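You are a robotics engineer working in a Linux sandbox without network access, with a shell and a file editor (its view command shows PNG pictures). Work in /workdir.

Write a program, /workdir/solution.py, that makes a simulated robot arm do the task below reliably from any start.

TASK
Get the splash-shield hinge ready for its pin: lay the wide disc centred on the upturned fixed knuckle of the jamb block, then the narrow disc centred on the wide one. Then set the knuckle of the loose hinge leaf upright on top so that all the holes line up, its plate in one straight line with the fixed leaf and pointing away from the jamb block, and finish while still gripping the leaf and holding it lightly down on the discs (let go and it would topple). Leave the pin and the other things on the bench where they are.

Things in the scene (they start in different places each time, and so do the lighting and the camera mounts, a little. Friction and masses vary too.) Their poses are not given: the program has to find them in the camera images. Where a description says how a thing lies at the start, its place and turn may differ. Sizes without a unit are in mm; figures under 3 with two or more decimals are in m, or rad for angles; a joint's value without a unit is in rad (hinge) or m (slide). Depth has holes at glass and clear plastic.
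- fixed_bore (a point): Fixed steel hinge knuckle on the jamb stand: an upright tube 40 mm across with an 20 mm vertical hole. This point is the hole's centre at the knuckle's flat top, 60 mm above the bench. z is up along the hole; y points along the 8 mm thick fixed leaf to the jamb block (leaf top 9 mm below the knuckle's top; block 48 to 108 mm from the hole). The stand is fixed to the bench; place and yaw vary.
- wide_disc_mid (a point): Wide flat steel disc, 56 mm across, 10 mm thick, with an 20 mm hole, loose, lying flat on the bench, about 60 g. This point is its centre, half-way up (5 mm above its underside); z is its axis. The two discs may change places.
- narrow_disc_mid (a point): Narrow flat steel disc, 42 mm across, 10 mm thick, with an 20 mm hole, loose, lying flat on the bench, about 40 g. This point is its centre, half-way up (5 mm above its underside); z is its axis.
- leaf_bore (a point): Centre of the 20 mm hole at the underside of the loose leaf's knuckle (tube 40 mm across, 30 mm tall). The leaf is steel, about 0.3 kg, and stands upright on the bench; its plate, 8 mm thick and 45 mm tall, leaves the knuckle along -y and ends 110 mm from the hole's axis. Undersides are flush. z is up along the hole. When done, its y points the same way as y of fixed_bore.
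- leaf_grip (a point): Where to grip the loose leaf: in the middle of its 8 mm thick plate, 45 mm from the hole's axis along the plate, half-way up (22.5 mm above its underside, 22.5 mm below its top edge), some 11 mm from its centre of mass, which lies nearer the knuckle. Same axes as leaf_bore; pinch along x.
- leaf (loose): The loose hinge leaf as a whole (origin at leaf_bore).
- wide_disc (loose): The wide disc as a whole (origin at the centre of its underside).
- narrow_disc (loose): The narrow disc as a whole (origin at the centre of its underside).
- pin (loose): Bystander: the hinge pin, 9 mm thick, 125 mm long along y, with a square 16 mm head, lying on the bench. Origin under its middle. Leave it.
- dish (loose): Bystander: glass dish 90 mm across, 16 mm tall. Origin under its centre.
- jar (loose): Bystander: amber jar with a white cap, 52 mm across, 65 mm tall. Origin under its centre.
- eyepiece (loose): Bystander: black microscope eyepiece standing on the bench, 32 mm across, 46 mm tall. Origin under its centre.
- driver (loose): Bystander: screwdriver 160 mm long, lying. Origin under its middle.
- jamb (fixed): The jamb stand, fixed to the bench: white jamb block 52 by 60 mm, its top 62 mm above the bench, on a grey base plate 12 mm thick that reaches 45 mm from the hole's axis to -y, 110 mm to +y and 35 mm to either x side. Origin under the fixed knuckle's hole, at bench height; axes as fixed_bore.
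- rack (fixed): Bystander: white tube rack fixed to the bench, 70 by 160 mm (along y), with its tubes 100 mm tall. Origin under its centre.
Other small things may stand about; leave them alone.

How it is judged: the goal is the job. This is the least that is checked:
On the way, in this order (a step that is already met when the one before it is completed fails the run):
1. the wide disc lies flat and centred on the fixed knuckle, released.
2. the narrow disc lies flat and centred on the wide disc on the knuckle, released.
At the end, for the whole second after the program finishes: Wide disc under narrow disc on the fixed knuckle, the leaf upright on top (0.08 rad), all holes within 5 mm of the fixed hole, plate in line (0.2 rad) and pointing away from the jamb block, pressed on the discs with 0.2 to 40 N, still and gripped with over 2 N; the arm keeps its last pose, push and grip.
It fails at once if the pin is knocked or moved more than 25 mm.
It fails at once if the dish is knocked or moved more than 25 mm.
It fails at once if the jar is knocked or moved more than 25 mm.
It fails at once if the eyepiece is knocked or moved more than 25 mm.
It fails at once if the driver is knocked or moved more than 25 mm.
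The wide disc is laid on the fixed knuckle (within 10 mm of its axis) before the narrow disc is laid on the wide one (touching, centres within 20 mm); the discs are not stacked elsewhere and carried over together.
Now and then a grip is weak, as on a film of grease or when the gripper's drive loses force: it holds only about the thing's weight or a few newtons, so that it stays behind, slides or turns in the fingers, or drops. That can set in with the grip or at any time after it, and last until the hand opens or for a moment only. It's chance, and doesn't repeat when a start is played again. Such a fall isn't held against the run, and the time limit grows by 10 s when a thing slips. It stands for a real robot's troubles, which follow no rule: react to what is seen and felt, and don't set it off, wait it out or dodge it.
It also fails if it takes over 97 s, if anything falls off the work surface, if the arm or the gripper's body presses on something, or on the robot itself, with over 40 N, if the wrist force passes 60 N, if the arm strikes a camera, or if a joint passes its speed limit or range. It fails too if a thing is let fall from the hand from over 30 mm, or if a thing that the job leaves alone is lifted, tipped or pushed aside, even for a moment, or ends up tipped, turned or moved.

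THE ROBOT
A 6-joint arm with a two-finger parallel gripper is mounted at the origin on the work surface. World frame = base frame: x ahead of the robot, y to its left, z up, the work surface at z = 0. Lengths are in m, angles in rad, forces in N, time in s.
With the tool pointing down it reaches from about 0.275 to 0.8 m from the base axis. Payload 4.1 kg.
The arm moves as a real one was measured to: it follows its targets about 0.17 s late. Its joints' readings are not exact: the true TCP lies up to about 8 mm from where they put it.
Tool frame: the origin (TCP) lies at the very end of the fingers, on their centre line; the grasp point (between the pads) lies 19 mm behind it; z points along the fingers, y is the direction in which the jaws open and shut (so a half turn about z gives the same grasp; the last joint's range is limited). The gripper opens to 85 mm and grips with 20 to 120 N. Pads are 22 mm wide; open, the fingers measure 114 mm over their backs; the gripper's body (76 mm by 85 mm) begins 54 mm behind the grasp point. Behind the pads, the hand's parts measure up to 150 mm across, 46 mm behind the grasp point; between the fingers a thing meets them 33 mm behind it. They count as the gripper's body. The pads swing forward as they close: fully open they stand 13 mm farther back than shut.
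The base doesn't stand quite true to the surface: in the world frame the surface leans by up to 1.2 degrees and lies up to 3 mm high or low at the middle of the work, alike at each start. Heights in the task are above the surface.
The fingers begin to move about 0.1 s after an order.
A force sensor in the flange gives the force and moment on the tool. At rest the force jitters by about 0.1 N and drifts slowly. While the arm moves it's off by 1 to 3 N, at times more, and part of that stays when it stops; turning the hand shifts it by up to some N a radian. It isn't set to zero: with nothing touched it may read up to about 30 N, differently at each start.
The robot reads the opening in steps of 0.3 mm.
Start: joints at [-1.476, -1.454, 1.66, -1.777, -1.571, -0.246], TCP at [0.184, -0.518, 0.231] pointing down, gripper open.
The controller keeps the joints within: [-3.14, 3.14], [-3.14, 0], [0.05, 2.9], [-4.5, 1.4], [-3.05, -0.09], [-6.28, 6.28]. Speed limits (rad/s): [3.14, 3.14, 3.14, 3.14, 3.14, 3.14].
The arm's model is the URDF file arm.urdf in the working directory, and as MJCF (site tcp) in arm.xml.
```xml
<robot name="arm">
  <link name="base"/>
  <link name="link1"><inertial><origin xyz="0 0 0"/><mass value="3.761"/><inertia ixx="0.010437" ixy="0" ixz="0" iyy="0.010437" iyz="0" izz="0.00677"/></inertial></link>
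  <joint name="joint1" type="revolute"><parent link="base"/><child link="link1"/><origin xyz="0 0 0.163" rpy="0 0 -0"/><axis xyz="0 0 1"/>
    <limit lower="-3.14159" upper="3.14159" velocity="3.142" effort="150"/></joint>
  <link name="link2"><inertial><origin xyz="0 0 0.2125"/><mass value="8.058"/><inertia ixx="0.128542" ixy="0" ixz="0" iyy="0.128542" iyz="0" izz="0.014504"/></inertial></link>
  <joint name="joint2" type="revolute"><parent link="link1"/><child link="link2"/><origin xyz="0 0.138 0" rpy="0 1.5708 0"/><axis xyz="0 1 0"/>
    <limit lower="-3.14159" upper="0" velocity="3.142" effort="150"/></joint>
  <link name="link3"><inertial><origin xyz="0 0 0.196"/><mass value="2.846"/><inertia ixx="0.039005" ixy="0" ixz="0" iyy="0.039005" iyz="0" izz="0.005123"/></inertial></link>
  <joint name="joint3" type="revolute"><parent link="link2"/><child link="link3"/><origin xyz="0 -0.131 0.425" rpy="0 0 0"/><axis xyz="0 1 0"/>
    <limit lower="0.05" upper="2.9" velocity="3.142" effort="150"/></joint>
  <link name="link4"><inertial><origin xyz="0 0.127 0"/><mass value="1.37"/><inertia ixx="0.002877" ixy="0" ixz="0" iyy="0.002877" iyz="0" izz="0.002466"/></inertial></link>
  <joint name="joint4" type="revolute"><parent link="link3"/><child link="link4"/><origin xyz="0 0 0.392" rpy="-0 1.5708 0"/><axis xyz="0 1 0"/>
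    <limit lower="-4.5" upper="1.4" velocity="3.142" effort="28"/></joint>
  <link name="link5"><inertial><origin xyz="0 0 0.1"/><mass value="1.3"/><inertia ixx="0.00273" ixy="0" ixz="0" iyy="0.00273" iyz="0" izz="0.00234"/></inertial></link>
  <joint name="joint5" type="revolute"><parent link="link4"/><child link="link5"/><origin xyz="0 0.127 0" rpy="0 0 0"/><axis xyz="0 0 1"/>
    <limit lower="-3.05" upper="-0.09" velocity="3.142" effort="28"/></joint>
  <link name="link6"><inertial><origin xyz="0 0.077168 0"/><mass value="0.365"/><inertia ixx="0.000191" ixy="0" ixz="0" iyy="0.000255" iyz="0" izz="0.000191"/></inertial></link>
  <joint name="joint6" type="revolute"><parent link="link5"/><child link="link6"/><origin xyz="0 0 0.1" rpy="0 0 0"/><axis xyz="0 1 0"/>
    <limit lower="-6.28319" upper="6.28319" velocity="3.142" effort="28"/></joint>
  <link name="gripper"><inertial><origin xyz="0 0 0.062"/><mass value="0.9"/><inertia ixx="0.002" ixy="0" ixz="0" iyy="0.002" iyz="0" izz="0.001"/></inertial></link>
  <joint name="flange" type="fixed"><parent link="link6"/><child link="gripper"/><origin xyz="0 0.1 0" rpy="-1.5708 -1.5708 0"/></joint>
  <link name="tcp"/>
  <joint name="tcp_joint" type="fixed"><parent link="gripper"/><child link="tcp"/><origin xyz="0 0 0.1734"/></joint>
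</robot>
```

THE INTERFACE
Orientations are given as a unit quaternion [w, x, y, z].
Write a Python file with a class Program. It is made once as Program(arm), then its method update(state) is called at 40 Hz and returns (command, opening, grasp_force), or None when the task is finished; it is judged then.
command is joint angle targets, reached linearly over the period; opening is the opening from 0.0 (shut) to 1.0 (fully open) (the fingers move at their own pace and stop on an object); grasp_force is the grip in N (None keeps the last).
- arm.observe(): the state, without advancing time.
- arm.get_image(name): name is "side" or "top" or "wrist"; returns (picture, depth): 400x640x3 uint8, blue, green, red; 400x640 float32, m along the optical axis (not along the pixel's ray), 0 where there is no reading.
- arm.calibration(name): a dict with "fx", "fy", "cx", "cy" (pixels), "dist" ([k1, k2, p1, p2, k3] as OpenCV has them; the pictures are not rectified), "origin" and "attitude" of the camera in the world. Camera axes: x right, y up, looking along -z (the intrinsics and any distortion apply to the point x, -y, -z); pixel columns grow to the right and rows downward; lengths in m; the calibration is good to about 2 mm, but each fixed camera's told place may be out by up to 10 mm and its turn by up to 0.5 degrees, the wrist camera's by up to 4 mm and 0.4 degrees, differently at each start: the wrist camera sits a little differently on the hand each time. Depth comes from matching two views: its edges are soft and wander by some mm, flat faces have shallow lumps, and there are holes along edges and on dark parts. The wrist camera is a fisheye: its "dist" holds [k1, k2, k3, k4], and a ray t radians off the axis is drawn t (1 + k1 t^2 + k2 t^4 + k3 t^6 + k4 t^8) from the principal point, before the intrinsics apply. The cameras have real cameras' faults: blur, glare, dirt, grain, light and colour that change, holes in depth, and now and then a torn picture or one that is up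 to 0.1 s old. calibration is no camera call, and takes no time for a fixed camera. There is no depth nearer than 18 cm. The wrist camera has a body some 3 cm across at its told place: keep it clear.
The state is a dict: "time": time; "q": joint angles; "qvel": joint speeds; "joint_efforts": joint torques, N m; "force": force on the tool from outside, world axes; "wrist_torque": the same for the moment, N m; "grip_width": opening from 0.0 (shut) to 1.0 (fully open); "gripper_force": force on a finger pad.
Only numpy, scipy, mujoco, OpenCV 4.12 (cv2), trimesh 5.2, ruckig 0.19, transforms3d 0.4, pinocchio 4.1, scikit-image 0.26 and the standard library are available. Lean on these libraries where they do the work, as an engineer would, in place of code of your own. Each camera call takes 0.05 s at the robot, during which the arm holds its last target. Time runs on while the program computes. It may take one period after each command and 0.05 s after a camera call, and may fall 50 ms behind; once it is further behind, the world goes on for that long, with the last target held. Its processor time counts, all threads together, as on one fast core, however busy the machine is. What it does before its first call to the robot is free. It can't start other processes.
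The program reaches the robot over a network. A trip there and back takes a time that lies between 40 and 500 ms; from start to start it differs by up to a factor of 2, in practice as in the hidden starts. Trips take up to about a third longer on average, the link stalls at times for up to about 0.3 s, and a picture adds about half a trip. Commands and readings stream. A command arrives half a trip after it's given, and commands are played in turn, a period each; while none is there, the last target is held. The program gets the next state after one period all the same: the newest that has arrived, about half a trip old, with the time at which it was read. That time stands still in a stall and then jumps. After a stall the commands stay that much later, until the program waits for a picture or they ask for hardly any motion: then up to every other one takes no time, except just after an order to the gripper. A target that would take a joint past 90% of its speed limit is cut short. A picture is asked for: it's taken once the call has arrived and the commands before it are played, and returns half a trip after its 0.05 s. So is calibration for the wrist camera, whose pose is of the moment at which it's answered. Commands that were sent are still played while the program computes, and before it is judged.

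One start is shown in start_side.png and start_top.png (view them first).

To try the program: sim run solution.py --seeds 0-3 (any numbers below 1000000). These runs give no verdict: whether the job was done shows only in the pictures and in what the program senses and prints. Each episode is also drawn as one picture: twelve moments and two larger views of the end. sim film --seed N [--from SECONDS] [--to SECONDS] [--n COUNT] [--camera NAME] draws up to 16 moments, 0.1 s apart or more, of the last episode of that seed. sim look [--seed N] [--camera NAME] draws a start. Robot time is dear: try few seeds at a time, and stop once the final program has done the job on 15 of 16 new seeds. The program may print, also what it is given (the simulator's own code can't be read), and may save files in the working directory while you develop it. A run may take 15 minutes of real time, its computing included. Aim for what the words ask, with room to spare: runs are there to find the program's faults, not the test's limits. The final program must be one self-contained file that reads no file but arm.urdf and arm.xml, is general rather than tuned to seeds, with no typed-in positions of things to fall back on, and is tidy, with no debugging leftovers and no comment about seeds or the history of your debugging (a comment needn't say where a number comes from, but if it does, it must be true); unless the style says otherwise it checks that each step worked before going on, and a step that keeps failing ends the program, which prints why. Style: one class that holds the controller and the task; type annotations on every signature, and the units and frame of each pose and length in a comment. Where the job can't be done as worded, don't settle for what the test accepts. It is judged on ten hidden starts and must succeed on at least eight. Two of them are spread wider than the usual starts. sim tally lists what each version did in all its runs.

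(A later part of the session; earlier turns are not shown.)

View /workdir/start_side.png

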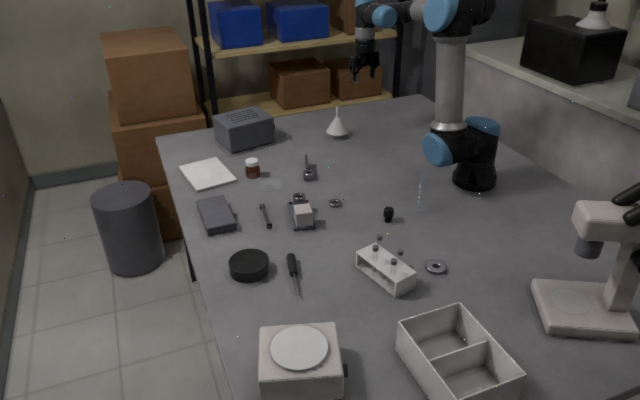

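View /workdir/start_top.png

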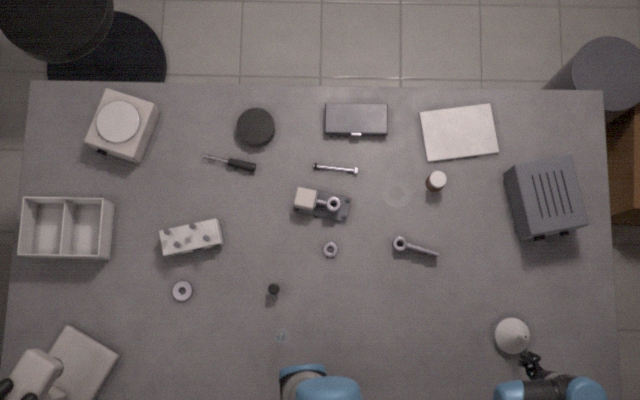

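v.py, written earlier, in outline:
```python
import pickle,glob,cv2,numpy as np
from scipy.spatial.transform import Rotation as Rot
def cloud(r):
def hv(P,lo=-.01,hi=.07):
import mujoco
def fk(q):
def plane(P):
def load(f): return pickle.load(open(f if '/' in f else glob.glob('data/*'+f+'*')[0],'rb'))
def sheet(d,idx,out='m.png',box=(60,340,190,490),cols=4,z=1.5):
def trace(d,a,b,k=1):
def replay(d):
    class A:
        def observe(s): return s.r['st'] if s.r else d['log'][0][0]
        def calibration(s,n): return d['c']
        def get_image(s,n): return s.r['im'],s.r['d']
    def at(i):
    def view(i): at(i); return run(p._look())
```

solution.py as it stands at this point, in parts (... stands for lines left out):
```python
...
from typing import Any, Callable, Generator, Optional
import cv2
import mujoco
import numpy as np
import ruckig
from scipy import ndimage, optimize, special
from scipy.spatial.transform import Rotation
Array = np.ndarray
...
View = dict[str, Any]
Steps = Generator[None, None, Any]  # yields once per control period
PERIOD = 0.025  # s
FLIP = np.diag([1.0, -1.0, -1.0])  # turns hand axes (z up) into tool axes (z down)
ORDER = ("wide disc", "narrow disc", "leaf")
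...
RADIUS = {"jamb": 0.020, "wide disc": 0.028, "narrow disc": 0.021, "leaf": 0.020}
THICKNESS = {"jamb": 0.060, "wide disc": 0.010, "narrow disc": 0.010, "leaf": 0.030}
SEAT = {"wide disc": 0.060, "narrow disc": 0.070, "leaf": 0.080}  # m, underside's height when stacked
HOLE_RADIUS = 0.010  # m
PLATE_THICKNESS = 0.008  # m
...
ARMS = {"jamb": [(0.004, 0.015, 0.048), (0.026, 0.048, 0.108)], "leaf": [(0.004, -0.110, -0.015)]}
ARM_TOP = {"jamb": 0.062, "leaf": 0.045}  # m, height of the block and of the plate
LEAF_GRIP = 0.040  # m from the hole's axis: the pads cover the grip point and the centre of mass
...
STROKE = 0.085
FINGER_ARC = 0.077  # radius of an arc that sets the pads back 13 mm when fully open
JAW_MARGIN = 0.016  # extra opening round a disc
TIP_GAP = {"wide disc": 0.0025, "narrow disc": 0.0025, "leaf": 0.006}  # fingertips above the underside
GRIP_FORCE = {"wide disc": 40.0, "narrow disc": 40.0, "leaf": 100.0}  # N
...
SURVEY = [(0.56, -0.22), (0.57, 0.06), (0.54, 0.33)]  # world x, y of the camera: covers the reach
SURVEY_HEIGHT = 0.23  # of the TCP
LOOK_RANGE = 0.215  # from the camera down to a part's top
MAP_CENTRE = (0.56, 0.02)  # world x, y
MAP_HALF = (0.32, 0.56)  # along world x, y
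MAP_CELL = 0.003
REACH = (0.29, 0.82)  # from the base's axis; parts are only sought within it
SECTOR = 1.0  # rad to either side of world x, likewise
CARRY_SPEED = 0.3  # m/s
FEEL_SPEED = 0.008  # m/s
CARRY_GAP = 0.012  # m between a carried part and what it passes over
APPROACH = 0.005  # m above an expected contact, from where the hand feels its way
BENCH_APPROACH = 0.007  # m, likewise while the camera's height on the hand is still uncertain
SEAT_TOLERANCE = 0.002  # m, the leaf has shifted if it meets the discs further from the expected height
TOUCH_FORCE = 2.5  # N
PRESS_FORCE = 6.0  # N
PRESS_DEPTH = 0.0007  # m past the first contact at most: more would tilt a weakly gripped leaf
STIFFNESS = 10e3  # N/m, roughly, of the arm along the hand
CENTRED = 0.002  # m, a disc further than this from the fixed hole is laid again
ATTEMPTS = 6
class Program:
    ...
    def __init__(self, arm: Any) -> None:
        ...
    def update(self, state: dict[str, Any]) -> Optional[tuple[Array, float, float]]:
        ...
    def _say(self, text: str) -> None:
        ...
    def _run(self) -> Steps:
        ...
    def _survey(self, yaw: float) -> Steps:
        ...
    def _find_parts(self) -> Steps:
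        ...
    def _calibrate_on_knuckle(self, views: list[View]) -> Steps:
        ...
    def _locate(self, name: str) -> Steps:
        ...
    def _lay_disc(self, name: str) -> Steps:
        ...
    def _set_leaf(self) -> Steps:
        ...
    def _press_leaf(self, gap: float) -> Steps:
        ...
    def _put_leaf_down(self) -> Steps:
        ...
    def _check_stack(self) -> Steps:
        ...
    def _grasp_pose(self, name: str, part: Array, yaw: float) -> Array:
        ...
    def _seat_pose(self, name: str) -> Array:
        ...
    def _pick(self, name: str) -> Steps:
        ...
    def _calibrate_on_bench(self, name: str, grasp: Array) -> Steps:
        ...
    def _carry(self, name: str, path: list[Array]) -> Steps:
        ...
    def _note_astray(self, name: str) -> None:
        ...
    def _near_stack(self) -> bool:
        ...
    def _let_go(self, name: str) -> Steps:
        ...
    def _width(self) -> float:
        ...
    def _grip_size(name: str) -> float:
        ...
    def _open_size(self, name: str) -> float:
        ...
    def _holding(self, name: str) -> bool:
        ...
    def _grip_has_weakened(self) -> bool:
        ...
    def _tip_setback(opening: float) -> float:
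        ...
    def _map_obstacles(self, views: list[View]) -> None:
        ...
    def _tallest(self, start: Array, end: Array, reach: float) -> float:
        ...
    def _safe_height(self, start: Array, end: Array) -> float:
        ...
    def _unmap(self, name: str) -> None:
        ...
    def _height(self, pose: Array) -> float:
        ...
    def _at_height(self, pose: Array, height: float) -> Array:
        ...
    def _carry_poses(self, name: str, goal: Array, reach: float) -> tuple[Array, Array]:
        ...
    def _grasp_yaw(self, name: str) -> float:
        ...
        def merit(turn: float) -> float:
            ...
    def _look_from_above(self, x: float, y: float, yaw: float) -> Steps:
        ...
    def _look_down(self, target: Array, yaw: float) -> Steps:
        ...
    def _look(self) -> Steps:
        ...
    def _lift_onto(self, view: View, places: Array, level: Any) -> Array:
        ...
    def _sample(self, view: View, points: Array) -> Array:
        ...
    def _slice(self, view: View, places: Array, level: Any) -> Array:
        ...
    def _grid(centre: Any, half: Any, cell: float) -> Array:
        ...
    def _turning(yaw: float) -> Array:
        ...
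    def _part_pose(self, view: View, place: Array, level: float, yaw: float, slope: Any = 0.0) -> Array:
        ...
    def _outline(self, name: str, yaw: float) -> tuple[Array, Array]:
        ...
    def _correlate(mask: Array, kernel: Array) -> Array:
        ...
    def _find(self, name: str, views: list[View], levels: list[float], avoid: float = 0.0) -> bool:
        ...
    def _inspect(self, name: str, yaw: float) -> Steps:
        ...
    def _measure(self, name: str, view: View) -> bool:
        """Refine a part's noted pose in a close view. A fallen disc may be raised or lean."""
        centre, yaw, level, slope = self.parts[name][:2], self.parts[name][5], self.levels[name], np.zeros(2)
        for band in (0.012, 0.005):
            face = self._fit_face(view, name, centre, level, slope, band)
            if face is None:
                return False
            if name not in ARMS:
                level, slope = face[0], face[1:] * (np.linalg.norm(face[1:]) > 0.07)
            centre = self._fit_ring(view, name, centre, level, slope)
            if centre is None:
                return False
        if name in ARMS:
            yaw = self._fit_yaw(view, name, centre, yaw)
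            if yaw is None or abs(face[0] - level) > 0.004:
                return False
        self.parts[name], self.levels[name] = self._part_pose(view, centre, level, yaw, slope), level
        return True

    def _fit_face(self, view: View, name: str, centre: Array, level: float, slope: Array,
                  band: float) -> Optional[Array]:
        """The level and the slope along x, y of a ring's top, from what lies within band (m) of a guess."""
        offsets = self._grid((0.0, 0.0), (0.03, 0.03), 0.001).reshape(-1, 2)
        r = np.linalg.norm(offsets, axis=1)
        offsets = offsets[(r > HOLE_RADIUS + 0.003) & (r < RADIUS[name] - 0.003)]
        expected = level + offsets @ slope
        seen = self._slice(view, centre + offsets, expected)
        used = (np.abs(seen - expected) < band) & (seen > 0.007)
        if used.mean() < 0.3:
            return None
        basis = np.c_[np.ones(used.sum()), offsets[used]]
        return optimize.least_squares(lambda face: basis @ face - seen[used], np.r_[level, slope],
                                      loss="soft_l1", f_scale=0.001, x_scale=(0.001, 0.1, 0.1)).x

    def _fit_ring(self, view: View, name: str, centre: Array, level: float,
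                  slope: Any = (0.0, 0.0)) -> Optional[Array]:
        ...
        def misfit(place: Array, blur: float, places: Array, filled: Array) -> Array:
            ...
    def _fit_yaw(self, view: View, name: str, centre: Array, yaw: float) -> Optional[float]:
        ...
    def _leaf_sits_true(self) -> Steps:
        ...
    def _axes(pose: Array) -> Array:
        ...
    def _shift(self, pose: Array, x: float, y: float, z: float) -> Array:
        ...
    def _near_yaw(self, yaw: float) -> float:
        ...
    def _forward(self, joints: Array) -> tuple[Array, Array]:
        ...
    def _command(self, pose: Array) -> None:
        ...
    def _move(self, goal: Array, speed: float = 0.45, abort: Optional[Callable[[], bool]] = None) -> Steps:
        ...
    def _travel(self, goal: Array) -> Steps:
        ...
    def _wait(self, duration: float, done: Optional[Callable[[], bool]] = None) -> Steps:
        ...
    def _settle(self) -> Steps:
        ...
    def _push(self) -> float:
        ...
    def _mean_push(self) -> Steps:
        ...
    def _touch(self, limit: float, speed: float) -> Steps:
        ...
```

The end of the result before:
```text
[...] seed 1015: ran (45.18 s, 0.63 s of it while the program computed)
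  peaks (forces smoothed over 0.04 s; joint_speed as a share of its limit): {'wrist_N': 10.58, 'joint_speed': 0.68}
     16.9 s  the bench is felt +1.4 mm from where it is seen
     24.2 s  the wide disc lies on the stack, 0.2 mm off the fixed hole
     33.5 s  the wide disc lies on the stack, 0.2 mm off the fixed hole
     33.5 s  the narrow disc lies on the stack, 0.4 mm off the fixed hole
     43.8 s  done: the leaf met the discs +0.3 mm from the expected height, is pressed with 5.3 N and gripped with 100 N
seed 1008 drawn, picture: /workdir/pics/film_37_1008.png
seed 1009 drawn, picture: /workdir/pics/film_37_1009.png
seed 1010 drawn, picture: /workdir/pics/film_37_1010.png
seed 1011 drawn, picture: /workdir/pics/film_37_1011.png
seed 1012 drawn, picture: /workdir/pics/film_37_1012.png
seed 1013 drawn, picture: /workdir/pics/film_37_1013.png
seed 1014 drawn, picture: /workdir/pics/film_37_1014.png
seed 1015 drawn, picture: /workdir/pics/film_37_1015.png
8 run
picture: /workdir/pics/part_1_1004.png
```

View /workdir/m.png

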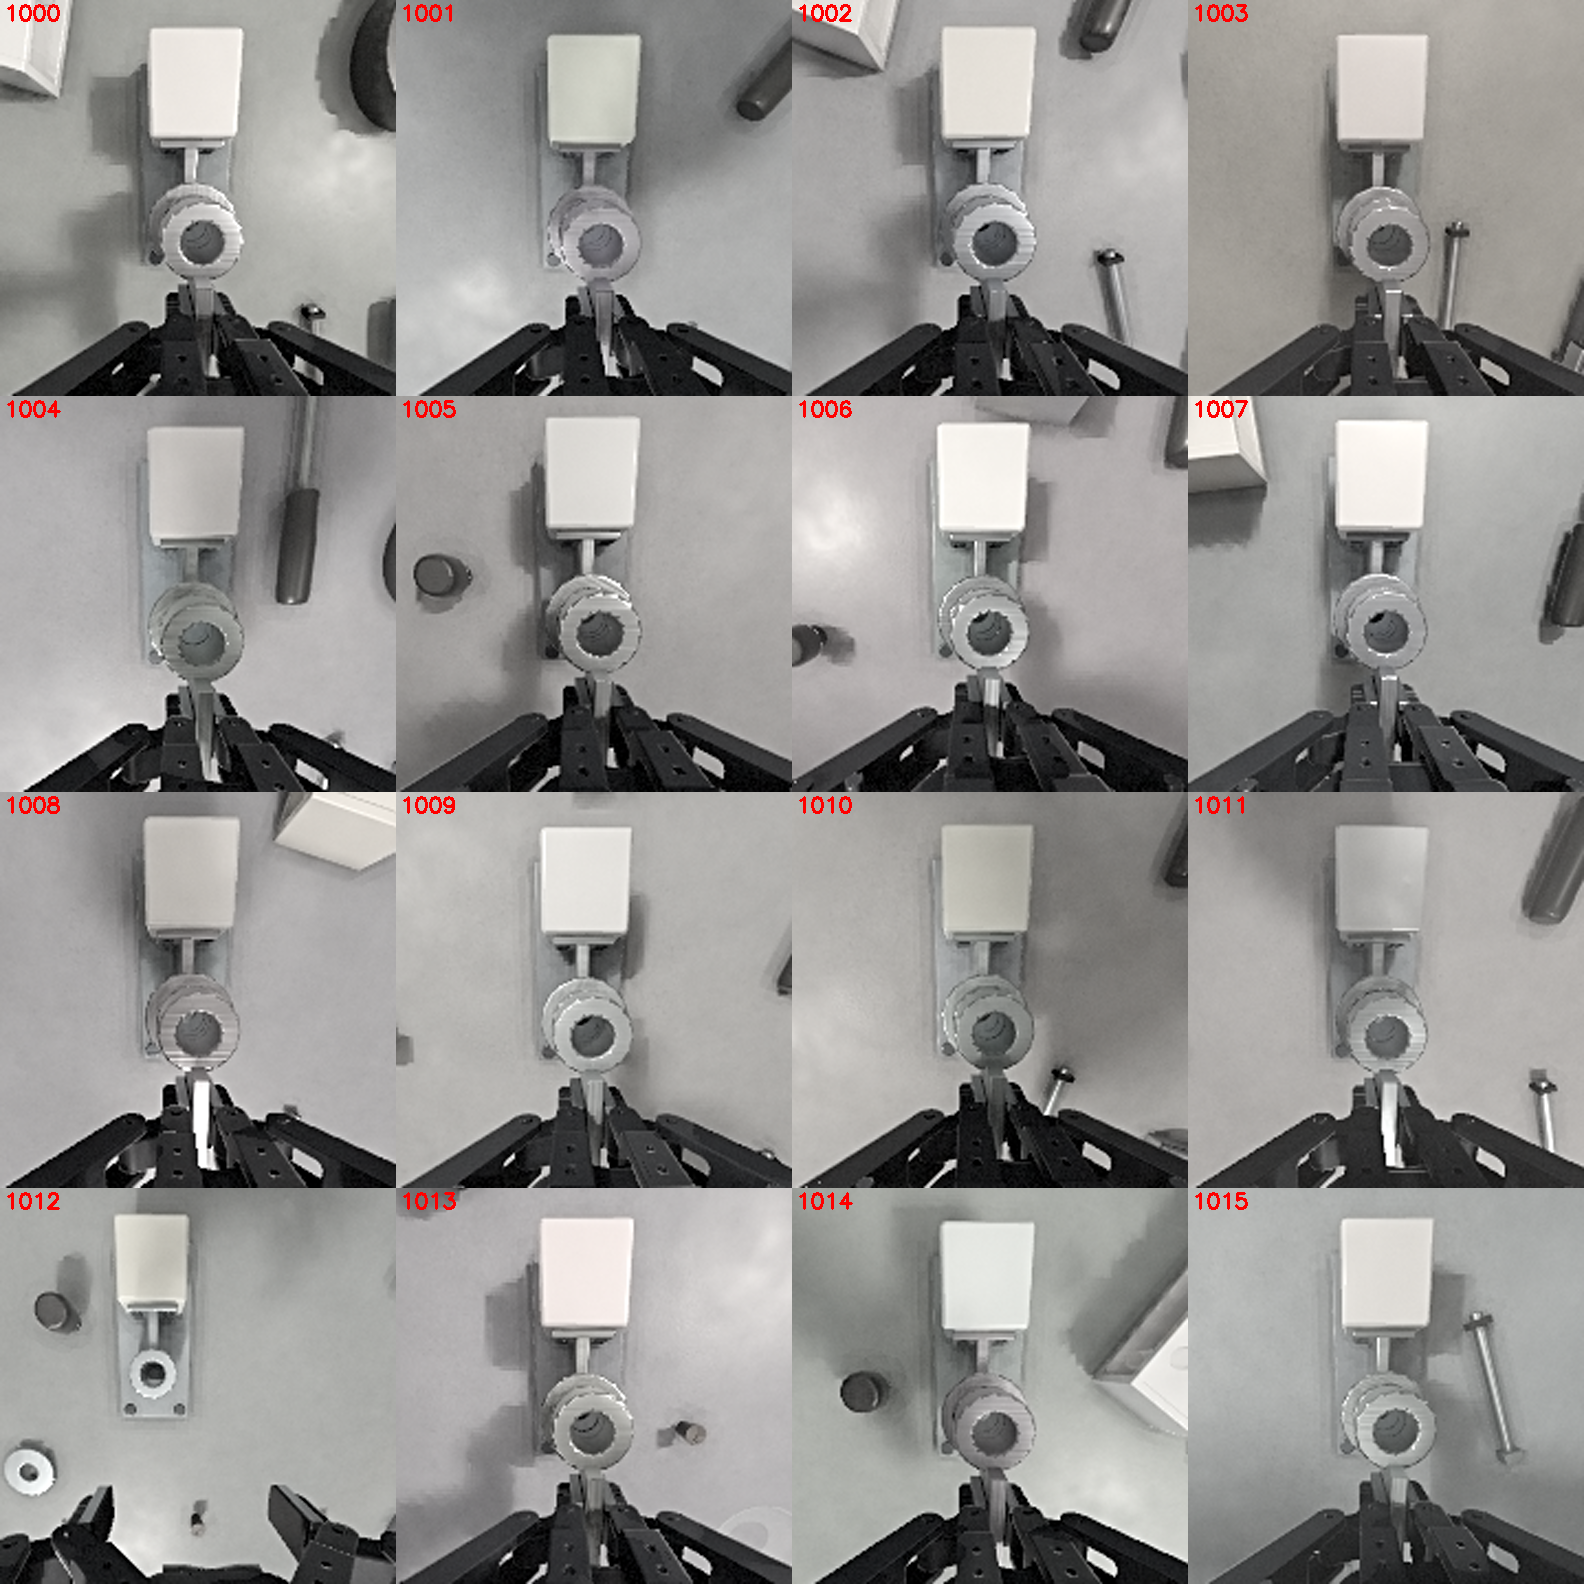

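```bash
cd /workdir; cp solution.py v15of16.py; (cat solution.py dbg.py; echo "
_D=Program
class Program(_D):
    def _locate(s,n): raise RuntimeError('probe over')") > dev.py; sim run dev.py --seeds 1012 | tee out.txt; f=$(grep -o 'data/r.*pkl' out.txt); python3 -c "
from v import *
d=load('$f'); n=len(d['rec']); sheet(d,range(3,n),cols=n-3,box=(80,220,260,390),z=3.5)
S,p,at,view=replay(d); p.levels=dict(S.THICKNESS)
for i in range(3,n):
    v=view(i); c=p.parts['jamb'][:2]; print(p._fit_face(v,'jamb',c,.06,np.zeros(2),.012),p._fit_ring(v,'jamb',c,.06),c,v['plane'])"
```

View /workdir/m.png

View /workdir/pics/part_1_1004.png

```text
seed 1012: ran (12.04 s, 0.58 s of it while the program computed)
  peaks (forces smoothed over 0.04 s; joint_speed as a share of its limit): {'wrist_N': 1.87, 'joint_speed': 0.68}
  printed:
    cam [0.06837556 0.01831079 0.1428163 ]
     10.7 s  stopped: the fixed knuckle can't be made out from close by
    saved data/r219389_23372.pkl
seed 1012 drawn, picture: /workdir/pics/film_38_1012.png
1 run
[ 0.059  -0.0489  0.0336] [0.5382 0.0726] [0.542 0.071] [ 0.0157 -0.0116 -0.2751]
None [0.53  0.066] [0.5382 0.0725] [ 0.0096 -0.0148 -0.2754]
None [0.5298 0.0659] [0.5382 0.0725] [ 0.0096 -0.0149 -0.2755]
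```

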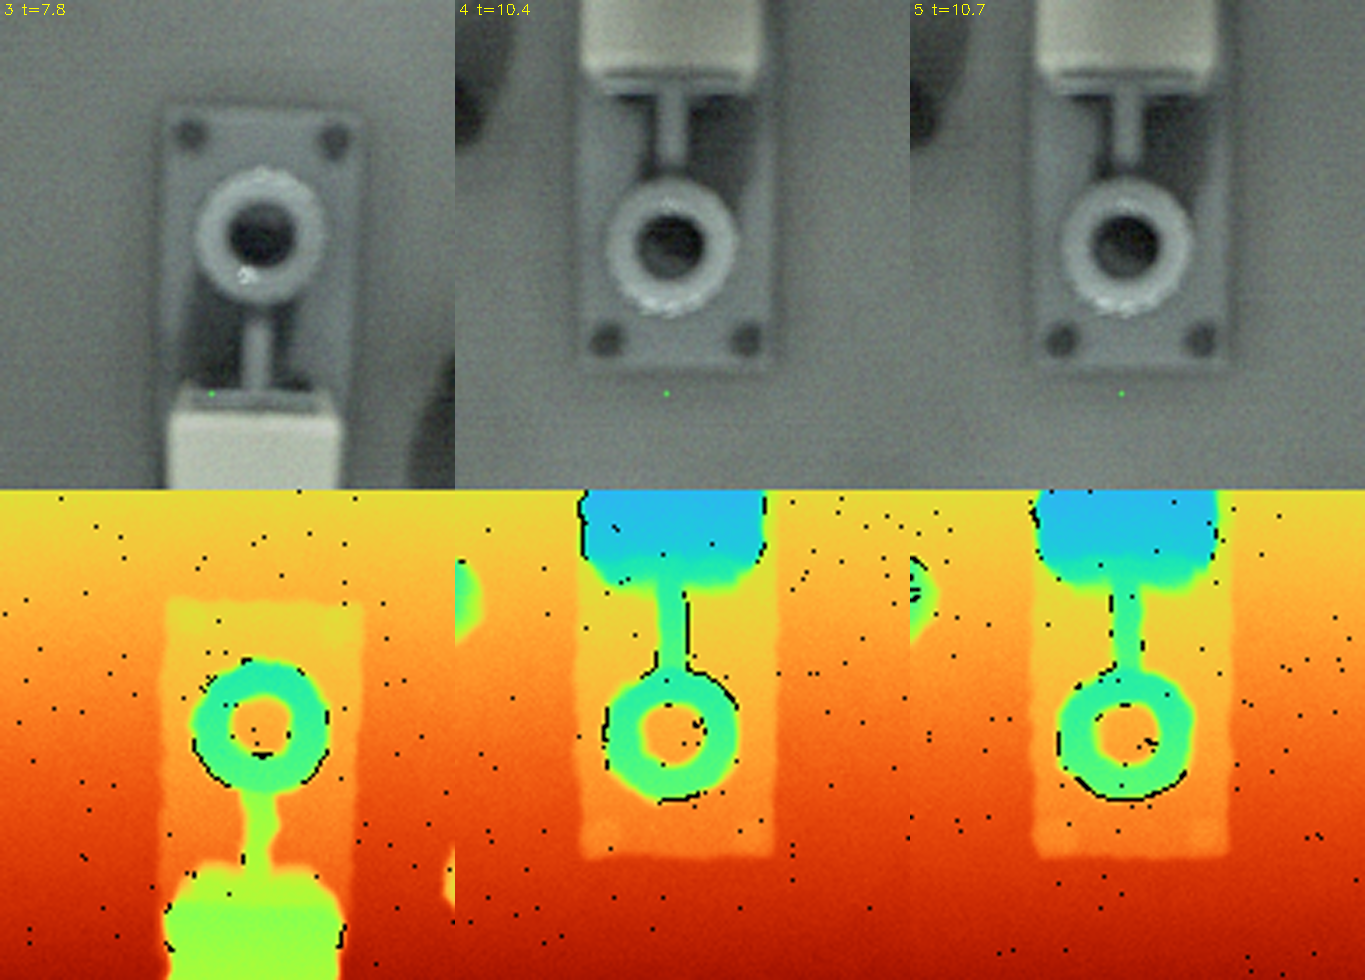

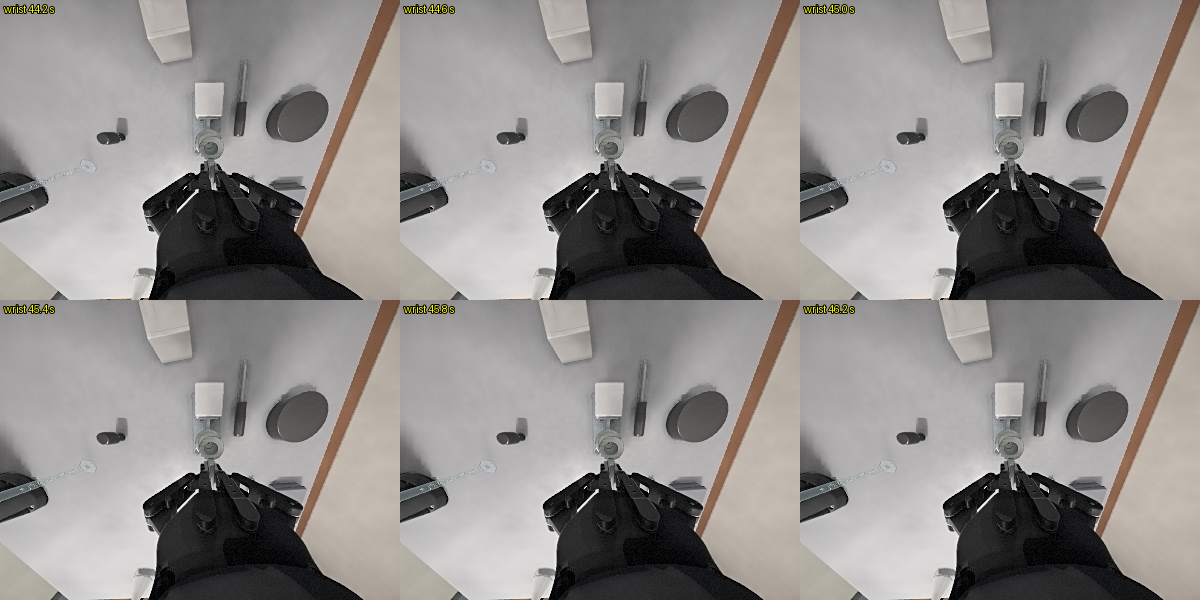

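```bash
cd /workdir; python3 - <<'E'
s=open('solution.py').read()
def rep(a,b):
    global s
    assert s.count(a)==1,(a,s.count(a)); s=s.replace(a,b)
rep('''        centre, yaw, level, slope = self.parts[name][:2], self.parts[name][5], self.levels[name], np.zeros(2)
''','''        yaw, level, slope = self.parts[name][5], self.levels[name], np.zeros(2)
        centre = self._centre_roughly(view, name, self.parts[name][:2], level)
''')
rep('''    def _fit_face(''','''    def _centre_roughly(self, view: View, name: str, guess: Array, level: float) -> Array:
        """The world x, y (m) within 20 mm of a guess at which a part's ring best covers what is at a level."""
        cells = self._grid(guess, (0.052, 0.052), 0.001)
        r = np.linalg.norm(self._grid((0.0, 0.0), (0.032, 0.032), 0.001), axis=-1)
        ring = np.where((r > HOLE_RADIUS) & (r < RADIUS[name]), 1.0, -1.0) * (r < RADIUS[name] + 0.004)
        score = self._correlate(np.abs(self._slice(view, cells, level) - level) < 0.006, ring)
        near = np.linalg.norm(cells - guess, axis=-1) < 0.02
        return cells[near][score[near].argmax()]

    def _fit_face(''')
open('solution.py','w').write(s)
E
cat > t5.py <<'E'
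from v import *
import collections
rng=np.random.default_rng(0); tot=collections.Counter(); worst=collections.defaultdict(float)
for f in sorted(glob.glob('data/r*'))[1:]:
    d=load(f); S,p,at,view=replay(d); p.levels=dict(S.THICKNESS)
    for i,r in enumerate(d['rec']):
        if i<3 or r['st']['gripper_force']>3: continue
        at(i); cam=p._shift(p.hand,*p.camera_place)
        for n in list(p.parts):
            g=p.parts[n].copy()
            if np.linalg.norm(cam[:2]-g[:2])>.008 or p.hand[2]>.16: continue
            v=view(i); p.levels[n]=S.THICKNESS[n]
            if not p._measure(n,v): tot[n,'not there']+=1; continue
            ref=p.parts[n].copy()
            for k in range(4):
                a=rng.uniform(0,6.3); p.parts[n]=ref+[.016*np.cos(a),.016*np.sin(a),0,0,0,rng.uniform(-.1,.1)]; p.levels[n]=S.THICKNESS[n]
                ok=p._measure(n,v); tot[n,ok]+=1
                if ok:
                    worst[n]=max(worst[n],np.linalg.norm((p.parts[n]-ref)[:2])*1e3)
                    if n in S.ARMS: worst[n,'yaw']=max(worst[n,'yaw'],abs(p.parts[n][5]-ref[5]))
            if n=='jamb' and i in(3,4): tot['calibration views']+=1
print(sorted(tot.items(),key=str)); print(dict(worst)); print(len(glob.glob('data/r*'))-1)
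E
OMP_NUM_THREADS=1 python3 t5.py
```

```text
[('calibration views', 36), (('jamb', 'not there'), 38), (('jamb', True), 168), (('leaf', 'not there'), 4), (('leaf', True), 120), (('narrow disc', 'not there'), 10), (('narrow disc', True), 88), (('wide disc', 'not there'), 29), (('wide disc', True), 92)]
{'jamb': np.float64(0.07809990416567306), ('jamb', 'yaw'): np.float64(0.0022876603073545), 'wide disc': np.float64(0.00010858317443651261), 'narrow disc': np.float64(0.00010615643703666962), 'leaf': np.float64(0.06704725664061187), ('leaf', 'yaw'): np.float64(0.003032956532940112)}
19
```

```bash
cd /workdir; sim run solution.py --seeds 1012 | grep -v printed; sim run solution.py --seeds 2000-2007 > f3.txt; grep -v "camera sits\|printed\|drawn\|bench is felt" f3.txt
```

```text
seed 1012: ran (44.69 s, 0.74 s of it while the program computed)
  peaks (forces smoothed over 0.04 s; joint_speed as a share of its limit): {'wrist_N': 15.57, 'joint_speed': 0.68}
     10.6 s  the camera sits [ 2.1 -4.6] mm from its told place
     17.0 s  the bench is felt -1.1 mm from where it is seen
     23.5 s  the wide disc lies on the stack, 0.5 mm off the fixed hole
     33.6 s  the wide disc lies on the stack, 0.3 mm off the fixed hole
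     33.6 s  the narrow disc lies on the stack, 0.2 mm off the fixed hole
     43.3 s  done: the leaf met the discs +0.2 mm from the expected height, is pressed with 6.0 N and gripped with 99 N
seed 1012 drawn, picture: /workdir/pics/film_39_1012.png
1 run
seed 2000: ran (46.43 s, 0.7 s of it while the program computed)
  peaks (forces smoothed over 0.04 s; joint_speed as a share of its limit): {'wrist_N': 17.07, 'joint_speed': 0.67}
     23.9 s  the wide disc lies on the stack, 0.4 mm off the fixed hole
     34.4 s  the wide disc lies on the stack, 0.4 mm off the fixed hole
     34.4 s  the narrow disc lies on the stack, 0.1 mm off the fixed hole
     45.0 s  done: the leaf met the discs +0.3 mm from the expected height, is pressed with 5.5 N and gripped with 100 N
seed 2001: ran (46.1 s, 0.62 s of it while the program computed)
  peaks (forces smoothed over 0.04 s; joint_speed as a share of its limit): {'wrist_N': 12.17, 'joint_speed': 0.67}
     25.3 s  the wide disc lies on the stack, 0.3 mm off the fixed hole
     34.5 s  the wide disc lies on the stack, 0.4 mm off the fixed hole
     34.5 s  the narrow disc lies on the stack, 0.3 mm off the fixed hole
     44.7 s  done: the leaf met the discs +0.2 mm from the expected height, is pressed with 6.5 N and gripped with 101 N
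seed 2002: ran (52.68 s, 0.91 s of it while the program computed)
  peaks (forces smoothed over 0.04 s; joint_speed as a share of its limit): {'wrist_N': 15.39, 'joint_speed': 0.82}
     24.6 s  the wide disc lies on the stack, 0.2 mm off the fixed hole
     33.9 s  the wide disc lies on the stack, 0.2 mm off the fixed hole
     33.9 s  the narrow disc lies on the stack, 0.3 mm off the fixed hole
     39.3 s  the grip on the leaf has given way
     39.3 s  the leaf has slipped out of the fingers
     51.3 s  done: the leaf met the discs +0.1 mm from the expected height, is pressed with 5.9 N and gripped with 100 N
seed 2003: ran (43.69 s, 0.59 s of it while the program computed)
  peaks (forces smoothed over 0.04 s; joint_speed as a share of its limit): {'wrist_N': 13.23, 'joint_speed': 0.68}
     22.5 s  the wide disc lies on the stack, 0.5 mm off the fixed hole
     31.9 s  the wide disc lies on the stack, 0.4 mm off the fixed hole
     31.9 s  the narrow disc lies on the stack, 0.4 mm off the fixed hole
     42.3 s  done: the leaf met the discs +0.0 mm from the expected height, is pressed with 6.0 N and gripped with 100 N
seed 2004: ran (46.04 s, 0.64 s of it while the program computed)
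  peaks (forces smoothed over 0.04 s; joint_speed as a share of its limit): {'wrist_N': 17.07, 'joint_speed': 0.68}
     23.2 s  the wide disc lies on the stack, 0.4 mm off the fixed hole
     33.4 s  the wide disc lies on the stack, 0.6 mm off the fixed hole
     33.4 s  the narrow disc lies on the stack, 0.5 mm off the fixed hole
     44.7 s  done: the leaf met the discs +0.2 mm from the expected height, is pressed with 5.2 N and gripped with 99 N
seed 2005: ran (47.7 s, 0.68 s of it while the program computed)
  peaks (forces smoothed over 0.04 s; joint_speed as a share of its limit): {'wrist_N': 19.96, 'joint_speed': 0.66}
     25.1 s  the wide disc lies on the stack, 0.3 mm off the fixed hole
     35.9 s  the wide disc lies on the stack, 0.4 mm off the fixed hole
     35.9 s  the narrow disc lies on the stack, 0.4 mm off the fixed hole
     46.3 s  done: the leaf met the discs +0.3 mm from the expected height, is pressed with 5.2 N and gripped with 100 N
seed 2006: ran (63.12 s, 1.19 s of it while the program computed)
  peaks (forces smoothed over 0.04 s; joint_speed as a share of its limit): {'wrist_N': 15.46, 'joint_speed': 0.67}
     19.9 s  the wide disc has slipped out of the fingers
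     31.9 s  the wide disc lies on the stack, 0.3 mm off the fixed hole
     42.2 s  the wide disc lies on the stack, 0.5 mm off the fixed hole
     42.2 s  the narrow disc lies on the stack, 0.3 mm off the fixed hole
     46.5 s  the grip on the leaf has given way
     61.7 s  done: the leaf met the discs +0.1 mm from the expected height, is pressed with 5.1 N and gripped with 99 N
seed 2007: ran (45.33 s, 0.73 s of it while the program computed)
  peaks (forces smoothed over 0.04 s; joint_speed as a share of its limit): {'wrist_N': 14.77, 'joint_speed': 0.67}
     23.4 s  the wide disc lies on the stack, 0.7 mm off the fixed hole
     32.7 s  the wide disc lies on the stack, 0.7 mm off the fixed hole
     32.7 s  the narrow disc lies on the stack, 0.5 mm off the fixed hole
     43.9 s  done: the leaf met the discs +0.3 mm from the expected height, is pressed with 4.8 N and gripped with 100 N
8 run
```

```bash
cd /workdir; sim run solution.py --seeds 2008-2015 > f4.txt; grep -v "camera sits\|printed\|drawn\|bench is felt" f4.txt; python3 -c "
import cv2,glob,numpy as np
T=[]
for s in range(2000,2016):
    t=cv2.resize(cv2.imread(glob.glob(f'pics/film_*_{s}.png')[0])[785:965,225:405],None,fx=2.2,fy=2.2,interpolation=cv2.INTER_CUBIC); cv2.putText(t,str(s),(4,20),0,.7,(0,0,255),2); T.append(t)
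cv2.imwrite('m.png',np.vstack([np.hstack(T[i:i+4]) for i in range(0,16,4)]))"; sim tally solution.py | tail -20
```

View /workdir/m.png

```text
seed 2008: ran (46.05 s, 0.57 s of it while the program computed)
  peaks (forces smoothed over 0.04 s; joint_speed as a share of its limit): {'wrist_N': 13.91, 'joint_speed': 0.68}
     25.3 s  the wide disc lies on the stack, 0.3 mm off the fixed hole
     34.7 s  the wide disc lies on the stack, 0.2 mm off the fixed hole
     34.7 s  the narrow disc lies on the stack, 0.3 mm off the fixed hole
     44.6 s  done: the leaf met the discs +0.4 mm from the expected height, is pressed with 6.2 N and gripped with 100 N
seed 2009: ran (49.98 s, 0.76 s of it while the program computed)
  peaks (forces smoothed over 0.04 s; joint_speed as a share of its limit): {'wrist_N': 12.61, 'joint_speed': 0.68}
     17.6 s  the wide disc has slipped out of the fingers
     29.2 s  the wide disc lies on the stack, 0.5 mm off the fixed hole
     38.5 s  the wide disc lies on the stack, 0.5 mm off the fixed hole
     38.5 s  the narrow disc lies on the stack, 0.5 mm off the fixed hole
     48.5 s  done: the leaf met the discs +0.3 mm from the expected height, is pressed with 5.8 N and gripped with 99 N
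seed 2010: stopped at 37.45 s: the arm or the gripper's body pressed on something with over 40 N (gripper body on jar_c2) (37.45 s, 0.62 s of it while the program computed)
  peaks (forces smoothed over 0.04 s; joint_speed as a share of its limit): {'wrist_N': 44.26, 'joint_speed': 0.68}
     23.9 s  the wide disc lies on the stack, 0.4 mm off the fixed hole
     33.8 s  the wide disc lies on the stack, 0.2 mm off the fixed hole
     33.8 s  the narrow disc lies on the stack, 0.2 mm off the fixed hole
seed 2011: ran (44.74 s, 0.52 s of it while the program computed)
  peaks (forces smoothed over 0.04 s; joint_speed as a share of its limit): {'wrist_N': 12.49, 'joint_speed': 0.67}
     21.5 s  the wide disc lies on the stack, 0.7 mm off the fixed hole
     32.6 s  the wide disc lies on the stack, 0.5 mm off the fixed hole
     32.6 s  the narrow disc lies on the stack, 0.4 mm off the fixed hole
     43.4 s  done: the leaf met the discs +0.5 mm from the expected height, is pressed with 5.6 N and gripped with 100 N
seed 2012: ran (63.27 s, 0.92 s of it while the program computed)
  peaks (forces smoothed over 0.04 s; joint_speed as a share of its limit): {'wrist_N': 15.08, 'joint_speed': 0.68}
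     23.7 s  the wide disc lies on the stack, 0.4 mm off the fixed hole
     33.3 s  the wide disc lies on the stack, 0.4 mm off the fixed hole
     33.3 s  the narrow disc lies on the stack, 0.4 mm off the fixed hole
     43.0 s  the leaf does not sit on the discs as it should
     51.2 s  the wide disc lies on the stack, 0.3 mm off the fixed hole
     51.2 s  the narrow disc lies on the stack, 0.5 mm off the fixed hole
     61.9 s  done: the leaf met the discs +0.4 mm from the expected height, is pressed with 6.3 N and gripped with 100 N
seed 2013: ran (44.24 s, 0.68 s of it while the program computed)
  peaks (forces smoothed over 0.04 s; joint_speed as a share of its limit): {'wrist_N': 15.82, 'joint_speed': 0.68}
     23.3 s  the wide disc lies on the stack, 0.3 mm off the fixed hole
     32.6 s  the wide disc lies on the stack, 0.4 mm off the fixed hole
     32.6 s  the narrow disc lies on the stack, 0.6 mm off the fixed hole
     42.9 s  done: the leaf met the discs +0.3 mm from the expected height, is pressed with 7.0 N and gripped with 100 N
seed 2014: ran (41.12 s, 0.62 s of it while the program computed)
  peaks (forces smoothed over 0.04 s; joint_speed as a share of its limit): {'wrist_N': 11.22, 'joint_speed': 0.67}
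     20.5 s  the wide disc lies on the stack, 0.3 mm off the fixed hole
     29.6 s  the wide disc lies on the stack, 0.4 mm off the fixed hole
     29.6 s  the narrow disc lies on the stack, 0.2 mm off the fixed hole
     39.8 s  done: the leaf met the discs +0.4 mm from the expected height, is pressed with 5.7 N and gripped with 100 N
seed 2015: ran (61.7 s, 0.82 s of it while the program computed)
  peaks (forces smoothed over 0.04 s; joint_speed as a share of its limit): {'wrist_N': 14.44, 'joint_speed': 0.67}
     19.4 s  the wide disc has slipped out of the fingers
     26.2 s  the wide disc has slipped out of the fingers
     38.8 s  the wide disc lies on the stack, 0.2 mm off the fixed hole
     48.9 s  the wide disc lies on the stack, 0.2 mm off the fixed hole
     48.9 s  the narrow disc lies on the stack, 0.6 mm off the fixed hole
     60.3 s  done: the leaf met the discs +0.2 mm from the expected height, is pressed with 5.8 N and gripped with 100 N
8 run
version 1, probe.py: 1 runs, on seeds 1; peak wrist force 1 N, highest fall 0 mm, largest shift of a thing to be left alone 0 mm
version 2, dev.py: 1 runs, on seeds 1; peak wrist force 17 N, highest fall 0 mm, largest shift of a thing to be left alone 0 mm
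version 3, dev.py: 6 runs, on seeds 2-7; peak wrist force 32 N, highest fall 0 mm, largest shift of a thing to be left alone 0 mm
version 4, dev.py: 2 runs, on seeds 8-9; peak wrist force 25 N, highest fall 30 mm, largest shift of a thing to be left alone 0 mm
version 5, dev.py: 2 runs, on seeds 10-11; peak wrist force 44 N, highest fall 119 mm, largest shift of a thing to be left alone 37 mm
version 6, dev.py: 8 runs, on seeds 20-27; peak wrist force 15 N, highest fall 52 mm, largest shift of a thing to be left alone 0 mm
version 7, dev.py: 1 runs, on seeds 30; peak wrist force 28 N, highest fall 0 mm, largest shift of a thing to be left alone 0 mm
version 8, solution.py: 16 runs, on seeds 1000-1015; peak wrist force 21 N, highest fall 0 mm, largest shift of a thing to be left alone 0 mm
version 9, dev.py: 1 runs, on seeds 1012; peak wrist force 2 N, highest fall 0 mm, largest shift of a thing to be left alone 0 mm
version 10, solution.py as it stands: 17 runs, on seeds 1012,2000-2015; peak wrist force 44 N, highest fall 23 mm, largest shift of a thing to be left alone 3 mm
```

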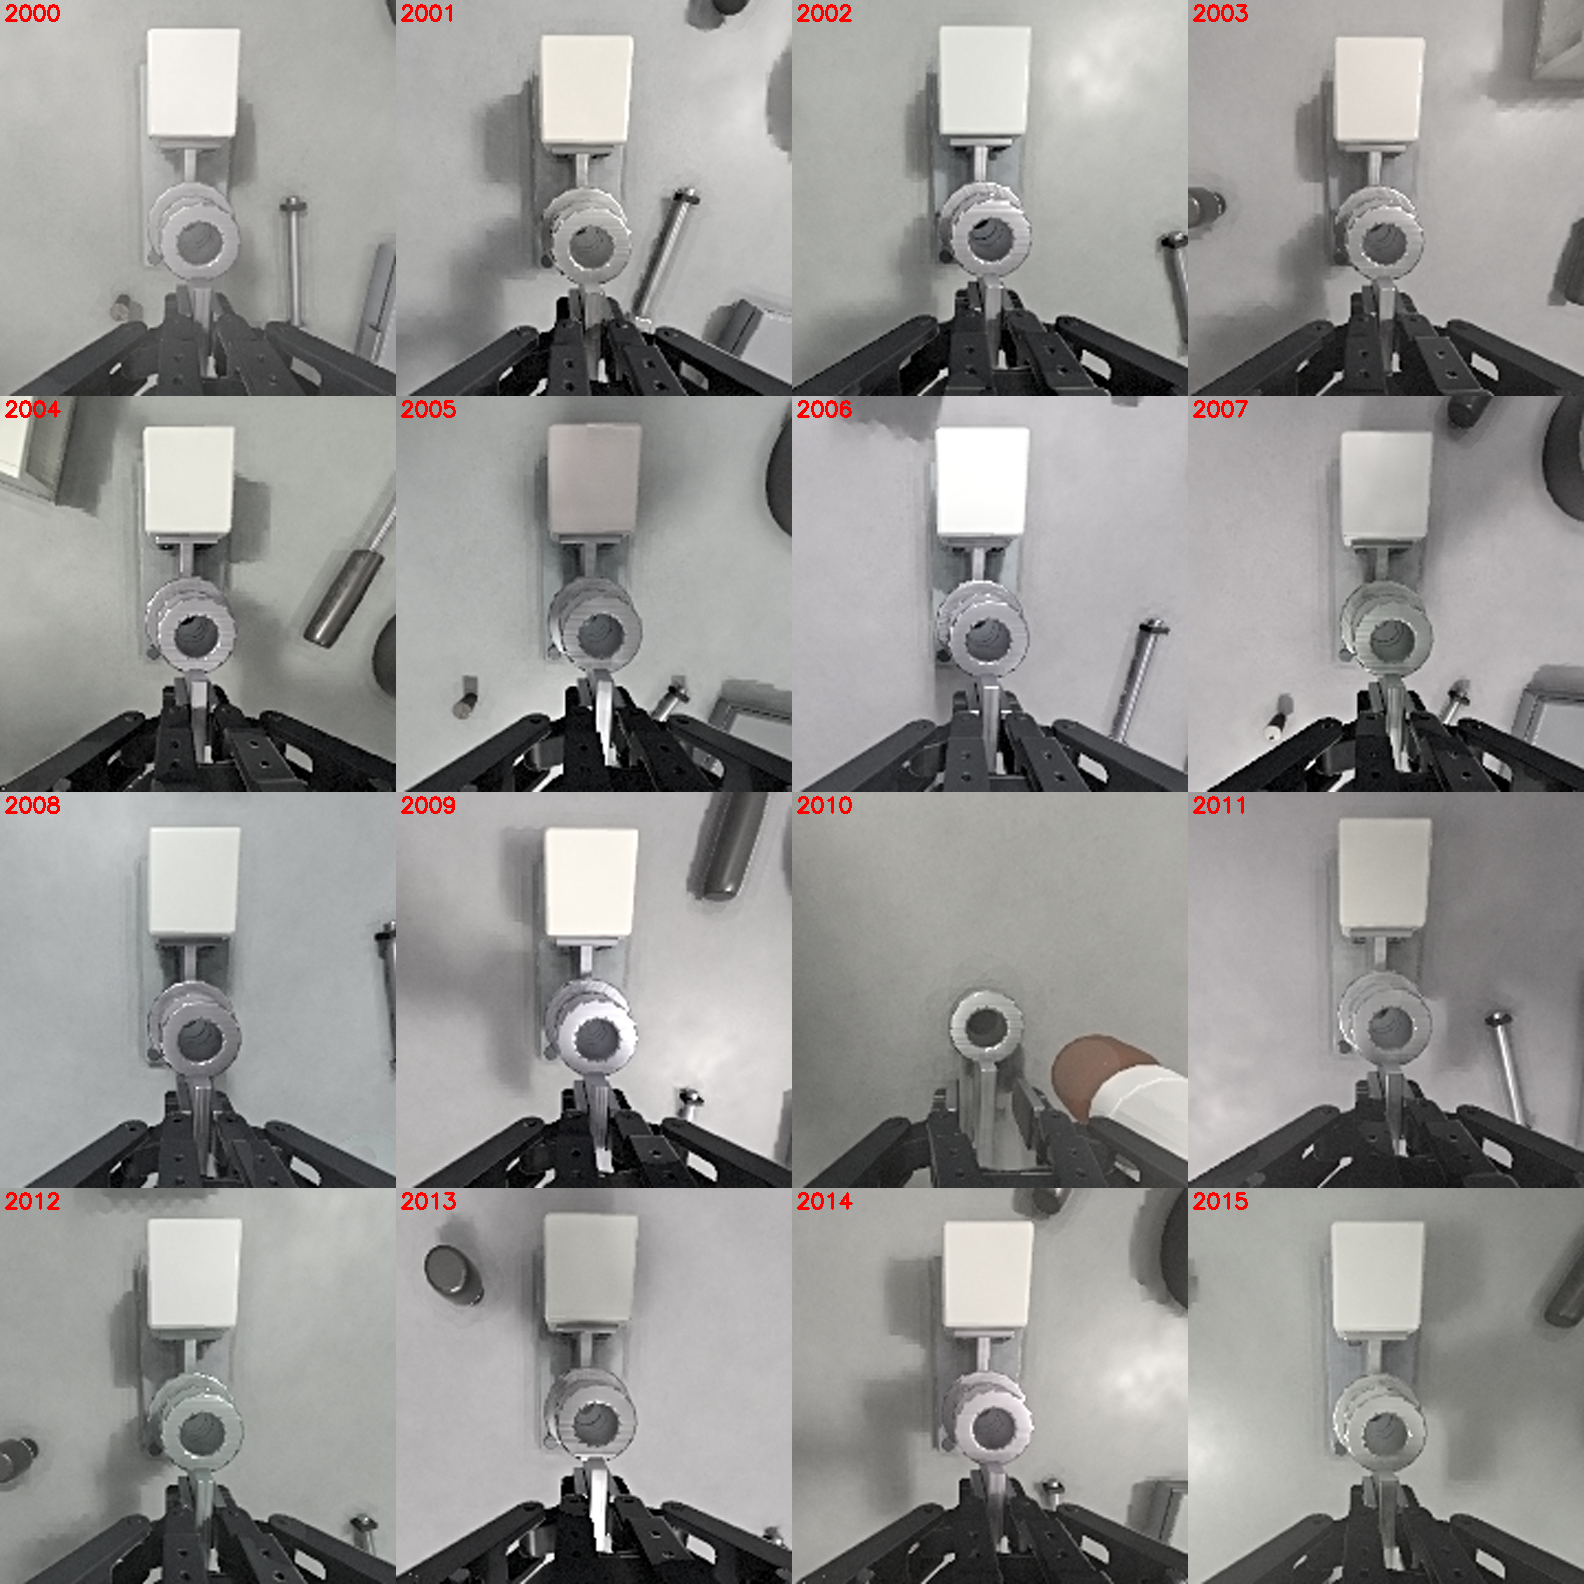

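```bash
cd /workdir; sim film --seed 2012 --from 41.0 --to 43.4 --n 8 --camera wrist; python3 - <<'E'
import ast
s=open('solution.py').read(); t=ast.parse(s)
print('classes',[n.name for n in ast.walk(t) if isinstance(n,ast.ClassDef)], len(s.splitlines()),'lines')
print('unannotated',[n.name for n in ast.walk(t) if isinstance(n,ast.FunctionDef) and (n.returns is None or any(a.annotation is None and a.arg!='self' for a in n.args.args))])
print('unused',[n.name for n in ast.walk(t) if isinstance(n,ast.FunctionDef) and n.name.startswith('_') and n.name!='__init__' and s.count(n.name)<2],[x.id for n in t.body if isinstance(n,ast.Assign) for x in n.targets if s.count(x.id)<2])
E
grep -n -i "seed\|debug\|pickle\|open(" solution.py; mkdir -p dev && mv data probe.py dev.py dbg.py inj*.py t[1-5].py v.py keep.py v15of16.py *.txt m.png m2.png dev/; ls
```

View /workdir/pics/part_2_2012.png

```text
picture: /workdir/pics/part_2_2012.png
classes ['Program'] 783 lines
unannotated []
unused [] []
arm.urdf
arm.xml
dev
pics
solution.py
start_side.png
start_top.png
```

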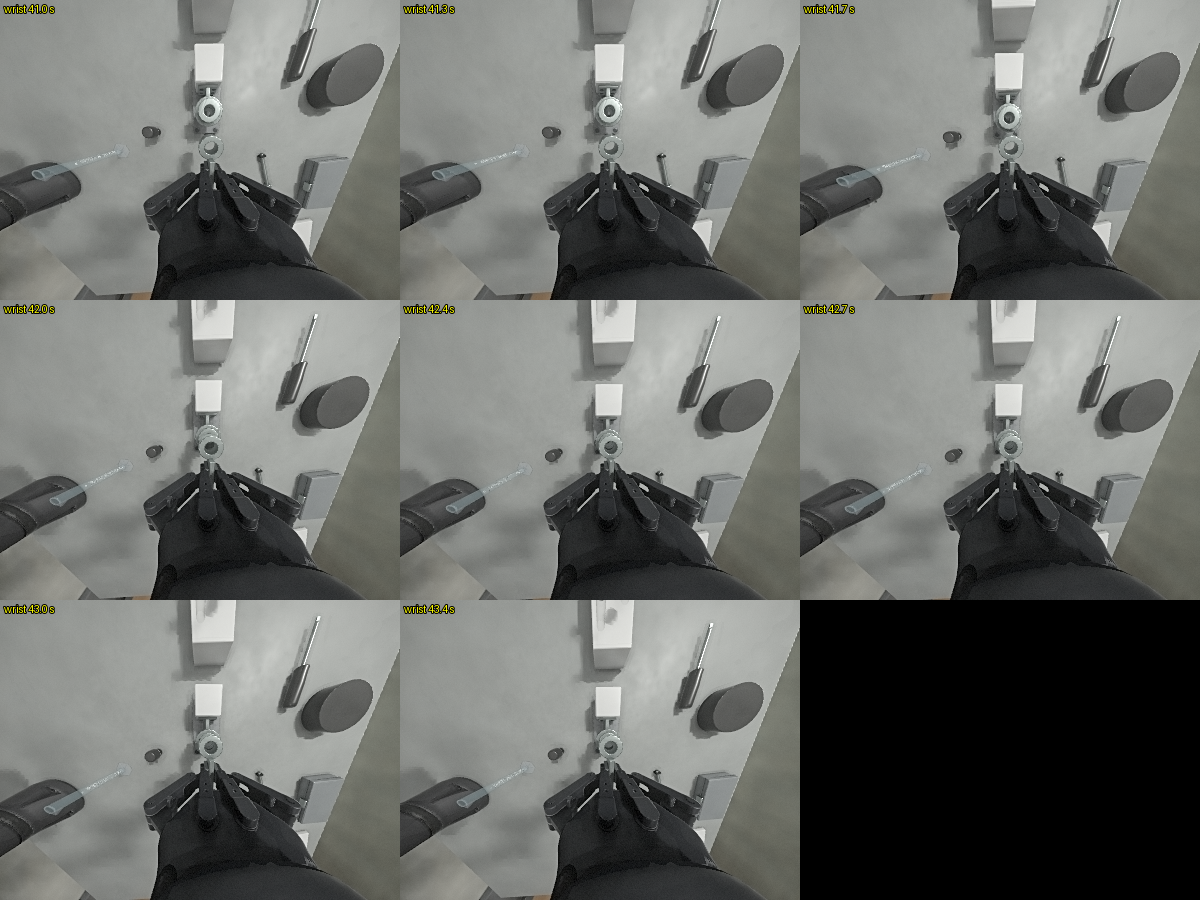

